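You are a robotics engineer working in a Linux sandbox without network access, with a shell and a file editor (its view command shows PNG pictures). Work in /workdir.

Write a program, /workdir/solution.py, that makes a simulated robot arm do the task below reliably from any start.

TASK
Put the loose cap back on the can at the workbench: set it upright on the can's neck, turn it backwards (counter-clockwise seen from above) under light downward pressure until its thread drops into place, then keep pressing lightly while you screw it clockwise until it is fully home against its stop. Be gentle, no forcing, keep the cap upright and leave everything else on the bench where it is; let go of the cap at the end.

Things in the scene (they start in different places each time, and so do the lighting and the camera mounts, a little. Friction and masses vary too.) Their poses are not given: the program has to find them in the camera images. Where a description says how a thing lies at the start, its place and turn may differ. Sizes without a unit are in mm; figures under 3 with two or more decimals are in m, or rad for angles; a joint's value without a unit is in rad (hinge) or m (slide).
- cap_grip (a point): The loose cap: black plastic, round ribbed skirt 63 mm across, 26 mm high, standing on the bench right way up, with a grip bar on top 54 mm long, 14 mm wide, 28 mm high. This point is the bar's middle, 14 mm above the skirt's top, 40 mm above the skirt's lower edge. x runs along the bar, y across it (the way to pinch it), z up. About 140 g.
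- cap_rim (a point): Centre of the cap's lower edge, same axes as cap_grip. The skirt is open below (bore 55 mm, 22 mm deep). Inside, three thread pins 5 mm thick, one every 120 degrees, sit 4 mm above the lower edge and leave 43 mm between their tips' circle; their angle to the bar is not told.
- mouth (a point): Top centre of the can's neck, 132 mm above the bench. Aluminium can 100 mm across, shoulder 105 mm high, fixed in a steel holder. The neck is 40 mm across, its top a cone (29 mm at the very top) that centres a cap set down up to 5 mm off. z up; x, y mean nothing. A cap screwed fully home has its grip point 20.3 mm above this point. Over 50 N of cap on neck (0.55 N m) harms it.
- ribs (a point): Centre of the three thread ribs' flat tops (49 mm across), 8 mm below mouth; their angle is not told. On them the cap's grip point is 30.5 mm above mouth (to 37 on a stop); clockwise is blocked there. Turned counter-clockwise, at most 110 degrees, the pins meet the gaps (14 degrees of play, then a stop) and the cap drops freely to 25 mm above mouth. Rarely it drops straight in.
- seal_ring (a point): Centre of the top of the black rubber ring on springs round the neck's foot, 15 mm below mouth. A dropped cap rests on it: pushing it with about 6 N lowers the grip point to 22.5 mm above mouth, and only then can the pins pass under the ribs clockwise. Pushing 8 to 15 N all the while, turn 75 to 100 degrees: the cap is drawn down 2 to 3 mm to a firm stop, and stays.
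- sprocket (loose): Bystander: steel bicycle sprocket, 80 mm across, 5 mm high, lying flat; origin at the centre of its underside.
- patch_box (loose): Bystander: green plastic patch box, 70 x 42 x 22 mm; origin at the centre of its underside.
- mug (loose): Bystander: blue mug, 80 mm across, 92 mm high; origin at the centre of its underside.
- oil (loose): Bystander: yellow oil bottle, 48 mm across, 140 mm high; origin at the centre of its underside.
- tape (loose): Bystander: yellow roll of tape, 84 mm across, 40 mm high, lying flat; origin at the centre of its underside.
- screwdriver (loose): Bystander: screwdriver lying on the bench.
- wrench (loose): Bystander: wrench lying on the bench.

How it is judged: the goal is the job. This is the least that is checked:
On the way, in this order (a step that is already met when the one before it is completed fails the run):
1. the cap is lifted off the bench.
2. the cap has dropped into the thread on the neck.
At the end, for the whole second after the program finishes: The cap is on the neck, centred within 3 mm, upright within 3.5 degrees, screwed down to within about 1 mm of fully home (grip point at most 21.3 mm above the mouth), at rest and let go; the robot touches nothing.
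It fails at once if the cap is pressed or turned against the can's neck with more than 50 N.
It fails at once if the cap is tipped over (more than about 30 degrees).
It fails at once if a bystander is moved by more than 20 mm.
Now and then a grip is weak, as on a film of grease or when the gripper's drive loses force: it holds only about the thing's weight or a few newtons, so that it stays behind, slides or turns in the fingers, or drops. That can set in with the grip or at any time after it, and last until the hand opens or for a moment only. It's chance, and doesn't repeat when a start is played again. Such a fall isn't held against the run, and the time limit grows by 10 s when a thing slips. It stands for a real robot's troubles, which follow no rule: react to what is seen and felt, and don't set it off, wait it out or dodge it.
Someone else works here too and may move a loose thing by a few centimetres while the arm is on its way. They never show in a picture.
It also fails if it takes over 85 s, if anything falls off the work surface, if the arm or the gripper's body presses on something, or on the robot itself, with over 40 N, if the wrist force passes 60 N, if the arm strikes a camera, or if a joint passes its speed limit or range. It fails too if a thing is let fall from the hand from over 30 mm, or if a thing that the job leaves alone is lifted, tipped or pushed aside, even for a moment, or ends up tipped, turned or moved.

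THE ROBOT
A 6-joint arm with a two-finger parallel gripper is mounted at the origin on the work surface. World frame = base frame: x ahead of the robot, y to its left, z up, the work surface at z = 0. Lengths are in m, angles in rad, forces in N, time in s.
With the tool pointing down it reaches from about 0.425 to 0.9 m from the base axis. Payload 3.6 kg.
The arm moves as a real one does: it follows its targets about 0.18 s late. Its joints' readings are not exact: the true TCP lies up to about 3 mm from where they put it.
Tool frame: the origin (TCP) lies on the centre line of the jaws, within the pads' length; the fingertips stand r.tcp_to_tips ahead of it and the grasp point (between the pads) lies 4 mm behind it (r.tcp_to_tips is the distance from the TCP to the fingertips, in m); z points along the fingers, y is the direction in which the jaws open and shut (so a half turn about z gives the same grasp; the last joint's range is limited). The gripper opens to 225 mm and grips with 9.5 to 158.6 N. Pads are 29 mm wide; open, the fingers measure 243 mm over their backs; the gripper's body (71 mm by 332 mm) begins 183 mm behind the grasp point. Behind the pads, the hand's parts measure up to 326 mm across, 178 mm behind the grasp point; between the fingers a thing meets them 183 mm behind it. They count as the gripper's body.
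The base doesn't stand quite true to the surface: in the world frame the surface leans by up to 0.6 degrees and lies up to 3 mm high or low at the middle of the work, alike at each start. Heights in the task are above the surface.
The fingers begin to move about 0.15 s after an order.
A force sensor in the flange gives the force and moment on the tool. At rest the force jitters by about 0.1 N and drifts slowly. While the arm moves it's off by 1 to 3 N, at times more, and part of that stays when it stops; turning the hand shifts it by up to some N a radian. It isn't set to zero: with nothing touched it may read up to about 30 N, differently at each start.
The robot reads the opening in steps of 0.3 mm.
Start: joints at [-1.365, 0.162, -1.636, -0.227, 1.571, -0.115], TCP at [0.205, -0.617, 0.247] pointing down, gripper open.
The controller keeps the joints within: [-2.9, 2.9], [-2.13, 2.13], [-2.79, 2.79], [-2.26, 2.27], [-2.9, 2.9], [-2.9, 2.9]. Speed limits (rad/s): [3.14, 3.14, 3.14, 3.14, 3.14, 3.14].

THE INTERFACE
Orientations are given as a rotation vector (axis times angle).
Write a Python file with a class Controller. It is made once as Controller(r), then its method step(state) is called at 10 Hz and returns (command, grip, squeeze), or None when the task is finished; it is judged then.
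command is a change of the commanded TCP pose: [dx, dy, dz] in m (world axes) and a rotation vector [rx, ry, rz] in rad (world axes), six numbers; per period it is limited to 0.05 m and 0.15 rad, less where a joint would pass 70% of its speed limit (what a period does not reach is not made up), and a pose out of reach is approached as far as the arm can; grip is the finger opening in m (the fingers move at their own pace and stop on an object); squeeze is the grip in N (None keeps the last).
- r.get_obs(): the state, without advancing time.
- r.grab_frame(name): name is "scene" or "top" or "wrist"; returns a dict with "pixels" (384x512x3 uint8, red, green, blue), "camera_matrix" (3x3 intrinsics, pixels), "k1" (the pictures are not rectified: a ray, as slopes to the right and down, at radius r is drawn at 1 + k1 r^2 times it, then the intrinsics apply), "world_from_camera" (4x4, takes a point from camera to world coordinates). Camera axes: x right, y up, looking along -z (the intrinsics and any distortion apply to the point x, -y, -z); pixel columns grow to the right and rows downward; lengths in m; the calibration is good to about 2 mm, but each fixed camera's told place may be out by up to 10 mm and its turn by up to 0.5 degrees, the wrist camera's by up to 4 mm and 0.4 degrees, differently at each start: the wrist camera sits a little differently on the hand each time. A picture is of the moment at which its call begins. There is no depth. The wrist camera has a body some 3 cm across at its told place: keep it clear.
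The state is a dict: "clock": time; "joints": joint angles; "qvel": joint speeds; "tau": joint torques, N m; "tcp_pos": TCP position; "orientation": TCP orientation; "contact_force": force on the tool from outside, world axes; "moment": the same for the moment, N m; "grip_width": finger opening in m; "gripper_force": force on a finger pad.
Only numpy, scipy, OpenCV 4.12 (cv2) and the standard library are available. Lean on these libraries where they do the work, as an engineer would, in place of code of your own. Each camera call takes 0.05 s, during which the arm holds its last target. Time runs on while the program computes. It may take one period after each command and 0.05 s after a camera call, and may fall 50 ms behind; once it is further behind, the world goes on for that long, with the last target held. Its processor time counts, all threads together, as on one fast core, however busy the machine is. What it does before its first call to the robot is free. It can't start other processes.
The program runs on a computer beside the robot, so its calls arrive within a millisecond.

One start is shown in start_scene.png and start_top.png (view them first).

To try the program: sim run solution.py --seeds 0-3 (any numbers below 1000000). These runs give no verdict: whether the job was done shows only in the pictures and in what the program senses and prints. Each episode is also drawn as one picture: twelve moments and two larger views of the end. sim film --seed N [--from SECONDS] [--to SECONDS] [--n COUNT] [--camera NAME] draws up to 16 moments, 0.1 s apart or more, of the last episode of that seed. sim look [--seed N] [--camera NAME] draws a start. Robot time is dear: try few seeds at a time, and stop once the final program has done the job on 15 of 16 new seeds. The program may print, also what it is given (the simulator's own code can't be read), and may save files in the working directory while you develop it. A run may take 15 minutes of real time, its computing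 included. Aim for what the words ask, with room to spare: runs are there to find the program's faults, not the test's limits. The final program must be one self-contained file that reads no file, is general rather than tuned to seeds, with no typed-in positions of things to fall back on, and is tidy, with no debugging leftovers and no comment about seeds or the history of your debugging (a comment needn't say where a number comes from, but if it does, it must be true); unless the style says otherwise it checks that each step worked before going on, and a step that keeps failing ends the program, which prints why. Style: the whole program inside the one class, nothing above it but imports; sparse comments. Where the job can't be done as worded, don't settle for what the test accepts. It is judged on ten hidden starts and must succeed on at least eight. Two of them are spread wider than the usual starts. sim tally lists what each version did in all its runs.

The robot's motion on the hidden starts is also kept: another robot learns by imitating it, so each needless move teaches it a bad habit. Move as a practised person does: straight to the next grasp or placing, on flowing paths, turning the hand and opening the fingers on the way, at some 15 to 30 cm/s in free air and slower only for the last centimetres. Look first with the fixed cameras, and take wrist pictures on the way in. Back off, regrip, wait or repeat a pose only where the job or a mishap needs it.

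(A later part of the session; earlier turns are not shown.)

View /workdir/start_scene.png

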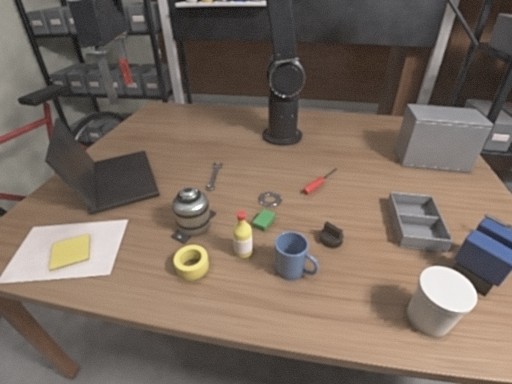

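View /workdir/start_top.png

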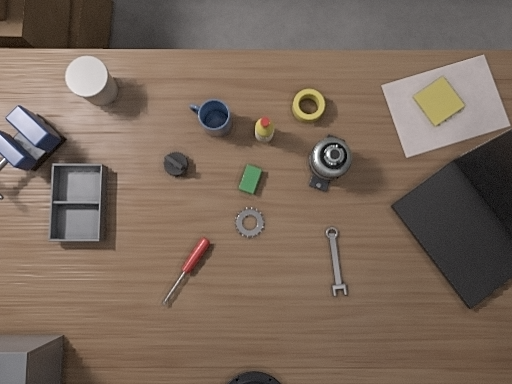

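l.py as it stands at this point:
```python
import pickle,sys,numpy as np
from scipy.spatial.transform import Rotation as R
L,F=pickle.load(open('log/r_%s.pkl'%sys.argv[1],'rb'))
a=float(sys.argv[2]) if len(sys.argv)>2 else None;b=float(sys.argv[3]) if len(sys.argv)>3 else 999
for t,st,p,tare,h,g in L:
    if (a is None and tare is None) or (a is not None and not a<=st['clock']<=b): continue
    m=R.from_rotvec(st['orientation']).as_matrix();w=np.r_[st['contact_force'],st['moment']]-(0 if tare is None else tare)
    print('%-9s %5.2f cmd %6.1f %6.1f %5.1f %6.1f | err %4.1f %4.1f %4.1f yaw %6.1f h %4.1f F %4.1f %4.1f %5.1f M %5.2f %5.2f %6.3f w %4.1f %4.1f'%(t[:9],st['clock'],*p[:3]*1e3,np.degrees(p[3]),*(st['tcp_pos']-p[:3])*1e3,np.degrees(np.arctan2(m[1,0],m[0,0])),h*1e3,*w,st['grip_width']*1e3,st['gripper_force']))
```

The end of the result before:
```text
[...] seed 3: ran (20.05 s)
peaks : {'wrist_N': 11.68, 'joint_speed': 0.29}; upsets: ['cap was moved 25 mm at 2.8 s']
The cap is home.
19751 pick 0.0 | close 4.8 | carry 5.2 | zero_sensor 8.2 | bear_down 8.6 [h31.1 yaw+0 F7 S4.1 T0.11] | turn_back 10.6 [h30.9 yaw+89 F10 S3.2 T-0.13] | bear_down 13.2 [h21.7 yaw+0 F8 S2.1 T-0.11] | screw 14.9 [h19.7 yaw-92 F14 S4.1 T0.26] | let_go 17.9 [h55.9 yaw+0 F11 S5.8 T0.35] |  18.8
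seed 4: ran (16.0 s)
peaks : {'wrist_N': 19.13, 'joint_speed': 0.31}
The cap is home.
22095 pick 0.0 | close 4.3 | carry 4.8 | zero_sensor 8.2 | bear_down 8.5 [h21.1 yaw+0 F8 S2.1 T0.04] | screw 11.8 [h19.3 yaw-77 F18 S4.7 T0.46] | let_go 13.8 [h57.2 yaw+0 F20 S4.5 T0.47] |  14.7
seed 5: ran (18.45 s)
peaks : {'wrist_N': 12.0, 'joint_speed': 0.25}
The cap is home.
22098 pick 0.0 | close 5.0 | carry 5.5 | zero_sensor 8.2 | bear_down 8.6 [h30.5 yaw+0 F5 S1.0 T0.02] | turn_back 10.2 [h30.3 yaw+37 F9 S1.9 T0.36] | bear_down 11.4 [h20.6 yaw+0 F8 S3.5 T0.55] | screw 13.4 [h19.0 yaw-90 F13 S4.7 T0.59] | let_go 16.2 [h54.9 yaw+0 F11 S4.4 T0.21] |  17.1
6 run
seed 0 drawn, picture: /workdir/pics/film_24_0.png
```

```bash
cd /workdir; python3 l.py 19748 10.9 12.6; echo; python3 l.py 19752 10.6 13.7; python3 l.py 19752 16.6 19.3;  echo; python3 l.py 22095 12.6 14.2; echo;python3 l.py 22098 10.6 14.2
```

```text
bear_down 10.95 cmd  487.8  250.8 156.3   23.5 | err -0.6 -0.5  1.5 yaw   23.5 h 27.8 F  0.2 -2.5   1.1 M  0.86 -1.24  0.045 w 13.9 11.0
bear_down 11.05 cmd  487.9  250.9 155.5   23.5 | err -0.6 -0.5  1.9 yaw   23.5 h 27.4 F -0.1 -3.0   0.8 M  0.62 -1.06  0.032 w 13.9 11.0
bear_down 11.15 cmd  488.0  250.9 154.7   23.5 | err -0.6 -0.5  2.1 yaw   23.5 h 26.8 F -1.4 -3.7   0.1 M  0.38 -0.79  0.014 w 13.9 11.0
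bear_down 11.25 cmd  488.0  250.9 154.9   23.5 | err -0.4 -0.5  1.2 yaw   23.5 h 26.1 F -3.6 -4.9   3.2 M -0.10  0.23 -0.011 w 13.9 11.0
bear_down 11.35 cmd  488.0  250.9 154.3   23.5 | err -0.4 -0.4  1.1 yaw   23.5 h 25.4 F -4.7 -5.4   3.4 M -0.28  0.56 -0.039 w 13.9 11.0
bear_down 11.45 cmd  487.9  250.9 153.7   23.5 | err -0.2 -0.4  1.4 yaw   23.5 h 25.2 F -4.8 -5.6   3.5 M -0.35  0.65 -0.036 w 13.9 11.0
bear_down 11.55 cmd  487.8  250.8 153.1   23.5 | err  0.1 -0.3  1.9 yaw   23.5 h 25.0 F -4.9 -5.4   4.1 M -0.37  0.79 -0.058 w 13.9 11.0
bear_down 11.65 cmd  487.8  250.8 152.5   23.5 | err  0.1 -0.3  2.0 yaw   23.5 h 24.6 F -4.5 -5.2   4.5 M -0.26  0.59 -0.053 w 13.9 11.0
bear_down 11.75 cmd  487.8  250.8 151.9   23.5 | err  0.2 -0.2  2.2 yaw   23.5 h 24.1 F -4.1 -5.5   4.9 M -0.23  0.53 -0.045 w 13.9 11.0
bear_down 11.85 cmd  487.8  250.8 151.3   23.5 | err  0.3 -0.2  2.3 yaw   23.5 h 23.6 F -4.2 -5.2   5.6 M -0.15  0.52 -0.069 w 13.9 11.0
bear_down 11.95 cmd  487.8  250.8 150.7   23.5 | err  0.3 -0.2  2.3 yaw   23.5 h 23.1 F -3.2 -5.0   5.7 M -0.09  0.41 -0.049 w 13.9 11.0
bear_down 12.05 cmd  487.8  250.8 150.2   23.5 | err  0.4 -0.1  2.4 yaw   23.5 h 22.6 F -3.5 -4.4   6.1 M  0.04  0.24 -0.064 w 13.9 11.0
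bear_down 12.15 cmd  487.8  250.8 149.8   23.5 | err  0.5 -0.1  2.3 yaw   23.5 h 22.1 F -3.0 -4.3   6.9 M  0.11  0.26 -0.058 w 13.9 11.0
bear_down 12.25 cmd  487.8  250.8 149.4   23.5 | err  0.6 -0.1  2.2 yaw   23.5 h 21.6 F -3.3 -3.7   7.4 M  0.19  0.29 -0.042 w 13.9 11.0
bear_down 12.35 cmd  487.8  250.8 149.0   23.5 | err  0.7 -0.0  2.2 yaw   23.5 h 21.3 F -3.2 -3.4   7.6 M  0.33  0.23 -0.053 w 13.9 11.0
ease_off  12.45 cmd  487.8  250.8 149.7   23.5 | err  0.8 -0.0  1.1 yaw   23.5 h 20.9 F -4.1 -3.4   8.5 M  0.38  0.38 -0.035 w 13.9 11.0
ease_off  12.55 cmd  487.8  250.8 150.4   23.5 | err  0.8 -0.0  0.2 yaw   23.5 h 20.6 F -3.6 -3.2   8.5 M  0.41  0.35 -0.034 w 13.9 11.0

bear_down 10.65 cmd  583.3 -273.6 162.4  -15.5 | err  0.1 -0.3  2.7 yaw  -15.5 h 35.1 F -0.1 -0.1  -0.1 M  0.01 -0.01  0.017 w 13.9 11.0
bear_down 10.75 cmd  583.3 -273.6 161.6  -15.5 | err  0.0 -0.3  2.6 yaw  -15.6 h 34.2 F -0.0  0.1  -0.2 M -0.02 -0.01  0.020 w 13.9 11.0
bear_down 10.85 cmd  583.3 -273.6 160.8  -15.5 | err  0.1 -0.3  2.7 yaw  -15.5 h 33.5 F -0.3  0.3   0.2 M -0.02 -0.01  0.005 w 13.9 11.0
bear_down 10.95 cmd  583.3 -273.6 160.0  -15.5 | err  0.1 -0.3  2.7 yaw  -15.5 h 32.7 F  0.4  0.1   0.4 M -0.07 -0.14  0.020 w 13.9 11.0
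bear_down 11.05 cmd  583.3 -273.6 159.2  -15.5 | err  0.1 -0.4  2.8 yaw  -15.6 h 32.0 F  0.3 -0.2   0.4 M -0.12 -0.24 -0.008 w 13.9 11.0
bear_down 11.15 cmd  583.3 -273.6 158.4  -15.5 | err  0.2 -0.3  2.8 yaw  -15.5 h 31.2 F  0.6 -0.0   0.2 M -0.02 -0.27 -0.001 w 13.9 10.9
bear_down 11.25 cmd  583.3 -273.6 158.7  -15.5 | err  0.2 -0.4  1.8 yaw  -15.5 h 30.5 F  0.4  1.8   3.5 M  0.64 -0.28  0.066 w 13.9 11.0
bear_down 11.35 cmd  583.4 -273.4 158.6  -15.5 | err  0.4 -0.7  1.6 yaw  -15.5 h 30.2 F  1.3  3.3   5.8 M  1.23 -0.58  0.142 w 13.9 11.0
bear_down 11.45 cmd  583.6 -273.3 158.4  -15.5 | err  0.3 -0.9  1.6 yaw  -15.5 h 30.0 F  3.3  2.8   5.1 M  1.12 -1.38  0.191 w 13.9 11.0
bear_down 11.55 cmd  583.8 -273.1 158.3  -15.5 | err  0.2 -1.1  1.5 yaw  -15.5 h 29.9 F  3.5  3.2   6.9 M  1.21 -1.46  0.228 w 13.9 11.0
bear_down 11.65 cmd  584.0 -272.9 157.7  -15.5 | err  0.1 -1.3  2.1 yaw  -15.5 h 29.8 F  3.1  3.7   7.8 M  1.45 -1.33  0.231 w 13.9 11.0
bear_down 11.75 cmd  584.2 -272.7 157.3  -15.5 | err -0.0 -1.5  2.4 yaw  -15.5 h 29.7 F  2.9  3.5   7.7 M  1.28 -1.26  0.250 w 13.9 11.0
bear_down 11.85 cmd  584.4 -272.5 156.7  -15.5 | err  0.0 -1.7  2.7 yaw  -15.5 h 29.5 F  3.6  3.1   5.3 M  1.26 -1.61  0.232 w 13.9 11.0
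bear_down 11.95 cmd  584.8 -272.4 156.1  -15.5 | err -0.4 -1.7  2.6 yaw  -15.5 h 28.7 F  5.8  2.1   3.1 M  0.87 -2.34  0.238 w 14.1 11.0
bear_down 12.05 cmd  585.1 -272.2 155.5  -15.5 | err -0.7 -1.9  2.5 yaw  -15.5 h 28.0 F  5.4  2.1   3.3 M  0.93 -2.16  0.296 w 14.1 11.0
bear_down 12.15 cmd  585.4 -272.1 154.7  -15.5 | err -1.1 -2.0  2.5 yaw  -15.5 h 27.3 F  5.1  1.6   0.8 M  0.66 -2.07  0.233 w 14.1 11.0
bear_down 12.25 cmd  585.6 -272.2 153.9  -15.5 | err -1.5 -1.9  2.2 yaw  -15.5 h 26.1 F  3.2 -0.8  -0.4 M -0.45 -1.24  0.140 w 13.9 11.0
bear_down 12.35 cmd  585.6 -272.2 154.2  -15.5 | err -1.4 -2.0  1.2 yaw  -15.5 h 25.4 F -0.4  0.3   3.3 M  0.23  0.12  0.074 w 13.9 11.0
bear_down 12.45 cmd  585.5 -272.2 154.0  -15.5 | err -1.1 -1.9  0.8 yaw  -15.5 h 24.8 F -3.2 -0.6   4.6 M -0.09  1.04  0.057 w 13.9 11.0
bear_down 12.55 cmd  585.4 -272.3 153.9  -15.5 | err -0.6 -1.5  0.8 yaw  -15.5 h 24.7 F -2.5 -1.7   5.1 M -0.58  0.86 -0.008 w 13.9 11.0
bear_down 12.65 cmd  585.3 -272.3 153.7  -15.5 | err -0.0 -1.1  1.1 yaw  -15.4 h 24.8 F -2.2 -1.9   4.8 M -0.72  0.72  0.026 w 13.9 11.0
bear_down 12.75 cmd  585.2 -272.4 153.5  -15.5 | err  0.3 -0.8  1.4 yaw  -15.5 h 24.9 F -2.9 -2.1   4.3 M -0.63  0.81  0.045 w 13.9 11.0
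bear_down 12.85 cmd  585.2 -272.5 152.9  -15.5 | err  0.3 -0.6  1.8 yaw  -15.5 h 24.7 F -1.1 -3.1   4.8 M -1.15  0.29  0.027 w 13.9 11.0
bear_down 12.95 cmd  585.2 -272.7 152.3  -15.5 | err  0.3 -0.4  2.2 yaw  -15.5 h 24.5 F -0.7 -3.1   5.2 M -1.17  0.07  0.028 w 13.9 11.0
bear_down 13.05 cmd  585.2 -272.8 151.7  -15.5 | err  0.3 -0.2  2.4 yaw  -15.5 h 24.1 F -0.8 -3.3   5.6 M -1.21  0.01  0.032 w 13.9 11.0
bear_down 13.15 cmd  585.2 -272.9 151.2  -15.5 | err  0.3 -0.1  2.2 yaw  -15.5 h 23.4 F -0.6 -3.4   6.5 M -1.23  0.03  0.002 w 13.9 11.0
bear_down 13.25 cmd  585.2 -273.1 150.8  -15.5 | err  0.3  0.0  2.1 yaw  -15.5 h 22.9 F -0.6 -3.0   7.2 M -1.12  0.16  0.030 w 13.9 11.0
bear_down 13.35 cmd  585.1 -273.2 150.5  -15.5 | err  0.4  0.1  1.9 yaw  -15.5 h 22.3 F -1.0 -2.9   7.7 M -1.01  0.34  0.037 w 13.9 11.0
bear_down 13.45 cmd  585.1 -273.3 150.2  -15.5 | err  0.5  0.2  1.7 yaw  -15.5 h 21.9 F -1.7 -3.0   8.3 M -0.92  0.52  0.018 w 13.9 11.0
ease_off  13.55 cmd  585.1 -273.3 150.9  -15.5 | err  0.5  0.2  0.6 yaw  -15.5 h 21.5 F -1.9 -2.3   8.8 M -0.83  0.64  0.031 w 13.9 11.0
ease_off  13.65 cmd  585.1 -273.3 151.6  -15.5 | err  0.5  0.2 -0.4 yaw  -15.5 h 21.2 F -1.8 -2.3   8.8 M -0.82  0.67  0.031 w 13.9 11.0
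bear_down 16.65 cmd  584.1 -272.9 151.9  -15.5 | err  2.1 -1.5  5.5 yaw  -15.6 h 27.4 F  4.3  0.2   7.8 M  0.08 -1.70  0.015 w 13.9 11.0
screw     16.75 cmd  584.3 -272.9 151.7  -17.0 | err  1.9 -1.5  5.3 yaw  -15.6 h 27.0 F  3.3  0.8   8.7 M  0.26 -1.46  0.008 w 13.9 11.0
screw     16.85 cmd  584.5 -272.8 151.4  -19.8 | err  1.8 -1.6  5.1 yaw  -15.6 h 26.5 F  2.9  1.1   8.8 M  0.43 -1.19  0.028 w 13.9 11.0
screw     16.95 cmd  584.5 -272.8 151.6  -24.1 | err  1.8 -1.7  4.6 yaw  -16.0 h 26.2 F  1.4  0.8  10.0 M  0.40 -0.66  0.155 w 13.9 11.1
screw     17.05 cmd  584.5 -272.8 151.2  -28.7 | err  1.8 -1.7  4.5 yaw  -18.0 h 25.8 F -0.1 -0.5   9.6 M -0.10  0.01  0.182 w 13.9 11.0
screw     17.15 cmd  584.5 -272.8 151.0  -33.3 | err  1.8 -1.7  4.6 yaw  -21.3 h 25.6 F  0.0  0.0   9.6 M -0.08  0.15  0.193 w 13.9 11.0
screw     17.25 cmd  584.5 -272.8 150.8  -37.9 | err  1.9 -1.8  4.8 yaw  -25.4 h 25.6 F -1.1 -1.1   9.3 M -0.02  0.25  0.182 w 13.9 11.0
screw     17.35 cmd  584.5 -272.8 150.4  -42.4 | err  2.0 -1.9  5.1 yaw  -29.8 h 25.5 F -1.0 -1.9   8.7 M  0.01  0.32  0.205 w 13.9 11.0
screw     17.45 cmd  584.5 -272.8 150.8  -47.0 | err  2.1 -1.9  4.6 yaw  -34.3 h 25.4 F -1.4 -1.9  13.9 M -0.05  0.34  0.256 w 13.9 11.0
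screw     17.55 cmd  584.5 -272.8 150.8  -51.6 | err  2.2 -2.0  4.6 yaw  -38.8 h 25.4 F -1.0 -1.7  12.7 M -0.04  0.32  0.279 w 13.9 11.0
screw     17.65 cmd  584.5 -272.8 150.9  -56.2 | err  2.3 -2.0  4.5 yaw  -43.4 h 25.4 F -1.8 -3.5  13.1 M -0.10  0.21  0.265 w 13.9 11.0
screw     17.75 cmd  584.5 -272.8 151.0  -60.8 | err  2.3 -2.0  4.5 yaw  -48.0 h 25.4 F -2.0 -3.0  13.9 M -0.13  0.29  0.301 w 13.9 11.0
screw     17.85 cmd  584.5 -272.8 151.0  -65.4 | err  2.3 -2.0  4.4 yaw  -52.6 h 25.4 F -1.7 -3.7  13.7 M -0.14  0.50  0.312 w 13.9 11.0
screw     17.95 cmd  584.5 -272.8 151.0  -70.0 | err  2.3 -2.0  4.4 yaw  -57.2 h 25.4 F -2.2 -3.8  12.8 M -0.07  0.29  0.302 w 13.9 11.0
screw     18.05 cmd  584.5 -272.8 151.0  -74.5 | err  2.3 -2.0  4.4 yaw  -61.8 h 25.4 F -1.9 -3.7  12.8 M -0.04  0.27  0.304 w 13.9 11.0
screw     18.15 cmd  584.5 -272.8 151.1  -79.1 | err  2.3 -2.0  4.3 yaw  -66.3 h 25.4 F -3.5 -4.4  12.9 M -0.09  0.65  0.330 w 13.9 11.0
screw     18.25 cmd  584.4 -272.8 151.1  -83.7 | err  2.3 -2.0  4.2 yaw  -70.9 h 25.4 F -4.0 -5.2  13.3 M -0.14  0.76  0.324 w 13.9 11.0
screw     18.35 cmd  584.3 -272.8 151.2  -87.8 | err  2.4 -2.0  4.2 yaw  -75.5 h 25.4 F -5.5 -5.8  13.0 M -0.42  1.16  0.366 w 14.1 11.0
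screw     18.45 cmd  584.0 -273.0 151.2  -91.1 | err  2.7 -1.9  4.2 yaw  -80.0 h 25.4 F -8.5 -8.2  13.1 M -1.19  1.71  0.344 w 14.1 11.0
screw     18.55 cmd  583.8 -273.2 151.3  -93.6 | err  2.9 -1.9  4.1 yaw  -84.3 h 25.4 F -9.1 -8.5  13.7 M -1.08  1.83  0.351 w 14.1 11.0
screw     18.65 cmd  583.5 -273.2 151.3  -95.7 | err  3.0 -1.9  4.1 yaw  -88.0 h 25.4 F -8.6 -6.9  12.3 M -0.48  1.71  0.384 w 14.1 11.0
screw     18.75 cmd  583.5 -273.2 151.4  -97.3 | err  2.9 -2.2  4.0 yaw  -91.1 h 25.3 F -8.8 -6.3  13.4 M -0.07  1.65  0.371 w 14.1 11.0
screw     18.85 cmd  583.5 -273.2 151.6  -97.3 | err  2.8 -2.2  3.7 yaw  -93.5 h 25.3 F -6.6 -5.4  17.4 M -0.08  0.92  0.478 w 14.1 11.1
let_go    18.95 cmd  583.5 -273.2 152.1  -95.4 | err  2.7 -2.2  3.1 yaw  -95.4 h 25.2 F -7.2 -5.8  17.0 M -0.00  1.03  0.480 w 14.1 11.1
let_go    19.05 cmd  583.5 -273.2 152.4  -95.4 | err  2.7 -2.3  2.8 yaw  -96.2 h 25.2 F -7.7 -5.6  17.2 M  0.00  1.09  0.504 w 14.1 11.1
let_go    19.15 cmd  583.5 -273.2 159.4  -95.4 | err  2.4 -2.1 -4.6 yaw  -96.2 h 24.9 F -5.5 -6.2   0.8 M  0.01  0.02  0.151 w 17.2  0.0
let_go    19.25 cmd  583.5 -273.2 173.4  -95.4 | err  2.1 -1.9 -18.9 yaw  -95.7 h 24.5 F -3.0 -6.8   3.7 M -0.10 -0.25  0.181 w 28.8  0.0

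screw     12.60 cmd  640.4   79.1 147.8  -75.3 | err  1.1 -0.3  1.7 yaw  -62.5 h 19.5 F -1.6  1.0  10.0 M -0.07  0.13  0.212 w 13.9 11.0
screw     12.70 cmd  640.4   79.1 147.8  -79.9 | err  1.1 -0.3  1.7 yaw  -67.0 h 19.5 F -1.6  1.0  10.3 M -0.08  0.15  0.239 w 13.9 11.0
screw     12.80 cmd  640.4   79.1 147.5  -84.5 | err  1.1 -0.3  2.0 yaw  -71.6 h 19.5 F -1.8  0.5   9.9 M -0.08  0.22  0.255 w 13.9 11.0
screw     12.90 cmd  640.4   79.1 147.7  -89.1 | err  1.1 -0.3  1.8 yaw  -76.2 h 19.5 F -2.5  0.8  12.0 M -0.04  0.39  0.258 w 13.9 11.0
screw     13.00 cmd  640.4   79.1 147.7  -93.7 | err  1.1 -0.3  1.7 yaw  -80.8 h 19.4 F -1.7  1.8  12.8 M -0.05  0.22  0.298 w 13.9 11.0
screw     13.10 cmd  640.4   79.1 147.7  -98.3 | err  1.2 -0.3  1.8 yaw  -85.4 h 19.4 F -2.7  2.2  10.6 M  0.00  0.35  0.287 w 13.9 11.0
screw     13.20 cmd  640.4   79.1 147.6 -102.8 | err  1.2 -0.3  1.8 yaw  -89.9 h 19.4 F -3.3  2.9  10.8 M  0.10  0.72  0.296 w 13.9 11.0
screw     13.30 cmd  640.4   79.1 147.7 -107.4 | err  1.2 -0.3  1.8 yaw  -94.5 h 19.4 F -3.0  3.3  11.3 M  0.07  0.34  0.300 w 13.9 11.0
screw     13.40 cmd  640.3   79.1 147.6 -111.5 | err  1.3 -0.3  1.7 yaw  -99.1 h 19.4 F -5.0  3.8  11.1 M  0.25  0.83  0.312 w 13.9 11.0
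screw     13.50 cmd  640.2   79.1 147.6 -114.8 | err  1.4 -0.3  1.8 yaw -103.7 h 19.4 F -5.9  2.3  11.4 M -0.16  1.15  0.342 w 13.9 11.0
screw     13.60 cmd  639.9   79.1 147.7 -117.4 | err  1.7 -0.3  1.7 yaw -107.9 h 19.4 F -7.7  2.4  12.0 M -0.26  1.89  0.354 w 13.9 11.0
screw     13.70 cmd  639.9   79.1 148.0 -117.4 | err  1.6 -0.3  1.3 yaw -111.6 h 19.3 F -6.5  3.5  17.7 M -0.21  1.51  0.459 w 14.1 10.8
let_go    13.80 cmd  639.9   79.1 148.5 -114.5 | err  1.5 -0.3  0.8 yaw -114.5 h 19.3 F -6.8  2.7  19.9 M -0.12  1.69  0.465 w 14.1 11.1
let_go    13.90 cmd  639.9   79.1 148.8 -114.5 | err  1.5 -0.2  0.5 yaw -115.7 h 19.3 F -7.2  3.5  19.8 M -0.06  1.85  0.458 w 14.1 11.1
let_go    14.00 cmd  639.9   79.1 155.8 -114.5 | err  1.1 -0.3 -7.0 yaw -115.6 h 18.8 F -2.3  4.4   1.9 M  0.09  0.07  0.147 w 16.9  0.0
let_go    14.10 cmd  639.9   79.1 169.8 -114.5 | err  0.9 -0.2 -21.1 yaw -114.9 h 18.6 F -2.0  4.5   0.8 M  0.11  0.08  0.150 w 28.8  0.0
let_go    14.20 cmd  639.9   79.1 181.1 -114.5 | err -3.0 -0.3 -34.1 yaw -114.7 h 17.0 F -3.1  3.1  -3.3 M  0.05  0.20  0.142 w 40.7  0.0

turn_back 10.65 cmd  488.1 -204.4 159.1  -54.6 | err  1.0 -0.8  1.3 yaw  -64.2 h 30.4 F -0.8  0.4   7.6 M  0.11 -0.03 -0.005 w 13.9 11.0
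turn_back 10.75 cmd  488.1 -204.4 159.1  -50.9 | err  1.0 -0.8  1.3 yaw  -60.8 h 30.4 F -0.3  0.2   8.0 M  0.05 -0.03  0.041 w 13.9 11.0
turn_back 10.85 cmd  488.1 -204.4 159.2  -47.2 | err  0.9 -0.8  1.2 yaw  -57.2 h 30.4 F -0.8 -0.3   8.3 M  0.10 -0.04  0.099 w 13.9 11.0
turn_back 10.95 cmd  488.1 -204.4 159.1  -43.5 | err  0.9 -0.8  1.3 yaw  -53.5 h 30.4 F -1.1 -0.4   5.6 M -0.12  0.01  0.112 w 13.9 11.0
turn_back 11.05 cmd  488.1 -204.4 159.2  -39.7 | err  0.9 -0.8  1.2 yaw  -49.8 h 30.4 F -0.7 -0.4   8.8 M -0.04 -0.06  0.151 w 13.9 11.0
turn_back 11.15 cmd  488.1 -204.4 159.2  -36.0 | err  1.0 -0.8  1.2 yaw  -46.1 h 30.4 F -0.7 -0.7   7.7 M -0.07 -0.05  0.190 w 13.9 11.0
turn_back 11.25 cmd  488.1 -204.4 159.2  -32.3 | err  1.0 -0.8  1.2 yaw  -42.3 h 30.4 F -1.6 -0.4   8.2 M -0.08 -0.01  0.256 w 13.9 11.0
turn_back 11.35 cmd  488.1 -204.4 158.4  -31.4 | err  0.9 -0.7  1.9 yaw  -38.6 h 30.3 F -1.4 -1.2   0.2 M -0.10  0.06  0.358 w 13.9 11.0
bear_down 11.45 cmd  488.1 -204.4 157.6  -31.4 | err  0.9 -0.8  2.7 yaw  -35.1 h 30.4 F -2.6 -1.1   0.2 M -0.10  0.06  0.409 w 13.9 11.0
bear_down 11.55 cmd  488.1 -204.4 157.7  -31.4 | err  0.3 -0.4  1.8 yaw  -32.9 h 29.6 F -1.3 -2.0   1.6 M -0.26 -0.21  0.468 w 13.9 11.0
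bear_down 11.65 cmd  488.1 -204.4 157.4  -31.4 | err  0.3 -0.4  1.5 yaw  -32.0 h 28.9 F  0.2 -1.9   1.9 M -0.33 -0.58  0.510 w 13.9 11.0
bear_down 11.75 cmd  488.2 -204.5 156.6  -31.4 | err  0.2 -0.3  1.9 yaw  -31.6 h 28.6 F -0.3 -2.5   1.2 M -0.40 -0.79  0.510 w 13.9 11.0
bear_down 11.85 cmd  488.3 -204.5 156.7  -31.4 | err  0.1 -0.3  1.6 yaw  -31.5 h 28.3 F  0.5 -2.4   1.8 M -0.42 -0.99  0.518 w 13.9 11.0
bear_down 11.95 cmd  488.4 -204.6 155.9  -31.4 | err  0.0 -0.3  1.9 yaw  -31.5 h 27.8 F  1.2 -2.5   0.8 M -0.45 -1.26  0.535 w 13.9 11.0
bear_down 12.05 cmd  488.6 -204.6 155.1  -31.4 | err -0.1 -0.3  2.4 yaw  -31.4 h 27.4 F  1.6 -2.3   1.4 M -0.49 -1.33  0.553 w 13.9 11.0
bear_down 12.15 cmd  488.8 -204.7 154.3  -31.4 | err -0.2 -0.2  2.6 yaw  -31.4 h 26.8 F  1.4 -2.5   1.5 M -0.49 -1.26  0.541 w 13.9 11.0
bear_down 12.25 cmd  488.9 -204.7 153.5  -31.4 | err -0.4 -0.1  2.5 yaw  -31.4 h 26.0 F  1.3 -2.2   0.4 M -0.41 -1.08  0.520 w 13.9 11.0
bear_down 12.35 cmd  488.9 -204.7 153.7  -31.4 | err -0.4 -0.1  1.3 yaw  -31.4 h 25.0 F -2.3 -1.6   2.9 M -0.14  0.07  0.501 w 13.9 11.0
bear_down 12.45 cmd  488.9 -204.7 153.1  -31.4 | err -0.4 -0.1  1.2 yaw  -31.4 h 24.3 F -3.4 -1.1   3.5 M  0.19  0.56  0.467 w 13.9 11.0
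bear_down 12.55 cmd  488.8 -204.7 152.5  -31.4 | err -0.2 -0.2  1.5 yaw  -31.4 h 24.0 F -4.0 -0.8   4.0 M  0.29  0.71  0.471 w 13.9 11.0
bear_down 12.65 cmd  488.8 -204.7 151.9  -31.4 | err -0.0 -0.3  1.9 yaw  -31.4 h 23.8 F -4.0 -0.8   4.7 M  0.32  0.75  0.464 w 13.9 11.0
bear_down 12.75 cmd  488.7 -204.7 151.3  -31.4 | err  0.1 -0.4  2.1 yaw  -31.4 h 23.4 F -4.2 -0.4   5.2 M  0.39  0.85  0.485 w 13.9 11.0
bear_down 12.85 cmd  488.6 -204.6 150.8  -31.4 | err  0.2 -0.5  2.1 yaw  -31.4 h 22.9 F -4.5 -0.2   6.0 M  0.47  0.93  0.482 w 13.9 11.0
bear_down 12.95 cmd  488.5 -204.6 150.3  -31.4 | err  0.3 -0.5  2.0 yaw  -31.4 h 22.3 F -4.6 -0.2   6.3 M  0.47  0.93  0.455 w 13.9 11.0
bear_down 13.05 cmd  488.4 -204.5 149.9  -31.4 | err  0.4 -0.6  2.0 yaw  -31.4 h 21.8 F -4.4 -0.1   7.0 M  0.47  0.90  0.478 w 13.9 11.0
bear_down 13.15 cmd  488.3 -204.5 149.4  -31.4 | err  0.4 -0.6  1.9 yaw  -31.4 h 21.4 F -4.6 -0.1   7.3 M  0.45  0.86  0.458 w 13.9 11.0
bear_down 13.25 cmd  488.2 -204.4 149.1  -31.4 | err  0.5 -0.7  1.9 yaw  -31.4 h 21.0 F -4.3 -0.3   7.9 M  0.46  0.85  0.470 w 13.9 11.0
bear_down 13.35 cmd  488.2 -204.4 148.8  -31.4 | err  0.6 -0.7  1.8 yaw  -31.4 h 20.6 F -4.0 -0.2   8.2 M  0.44  0.80  0.468 w 13.9 11.0
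screw     13.45 cmd  488.1 -204.4 148.5  -32.9 | err  0.7 -0.7  1.8 yaw  -31.4 h 20.4 F -3.8 -0.4   8.7 M  0.40  0.77  0.443 w 13.9 11.0
screw     13.55 cmd  488.0 -204.3 148.3  -35.7 | err  0.7 -0.7  1.8 yaw  -31.4 h 20.1 F -4.0 -0.5   9.0 M  0.40  0.72  0.457 w 13.9 11.0
screw     13.65 cmd  488.0 -204.3 148.0  -40.0 | err  0.7 -0.7  1.8 yaw  -31.9 h 19.9 F -3.4 -1.2   9.0 M  0.16  0.51  0.589 w 13.9 11.0
screw     13.75 cmd  488.0 -204.3 147.9  -44.6 | err  0.9 -0.8  1.9 yaw  -33.9 h 19.8 F -1.9 -1.9   9.6 M  0.02  0.27  0.542 w 13.9 11.0
screw     13.85 cmd  488.0 -204.3 148.0  -49.2 | err  1.0 -0.9  1.7 yaw  -37.2 h 19.7 F -2.4 -1.4  10.1 M -0.04  0.16  0.505 w 13.9 11.0
screw     13.95 cmd  488.0 -204.3 147.7  -53.8 | err  1.0 -0.9  1.9 yaw  -41.2 h 19.6 F -1.5 -1.2   9.7 M -0.02  0.16  0.468 w 13.9 11.0
screw     14.05 cmd  488.0 -204.3 147.3  -58.4 | err  1.0 -0.9  2.2 yaw  -45.6 h 19.6 F -1.7 -1.4   9.0 M -0.02  0.14  0.398 w 13.9 11.0
screw     14.15 cmd  488.0 -204.3 147.6  -63.0 | err  1.0 -0.9  1.9 yaw  -50.1 h 19.4 F -2.5 -0.8  10.7 M  0.01  0.14  0.343 w 13.9 11.0
```

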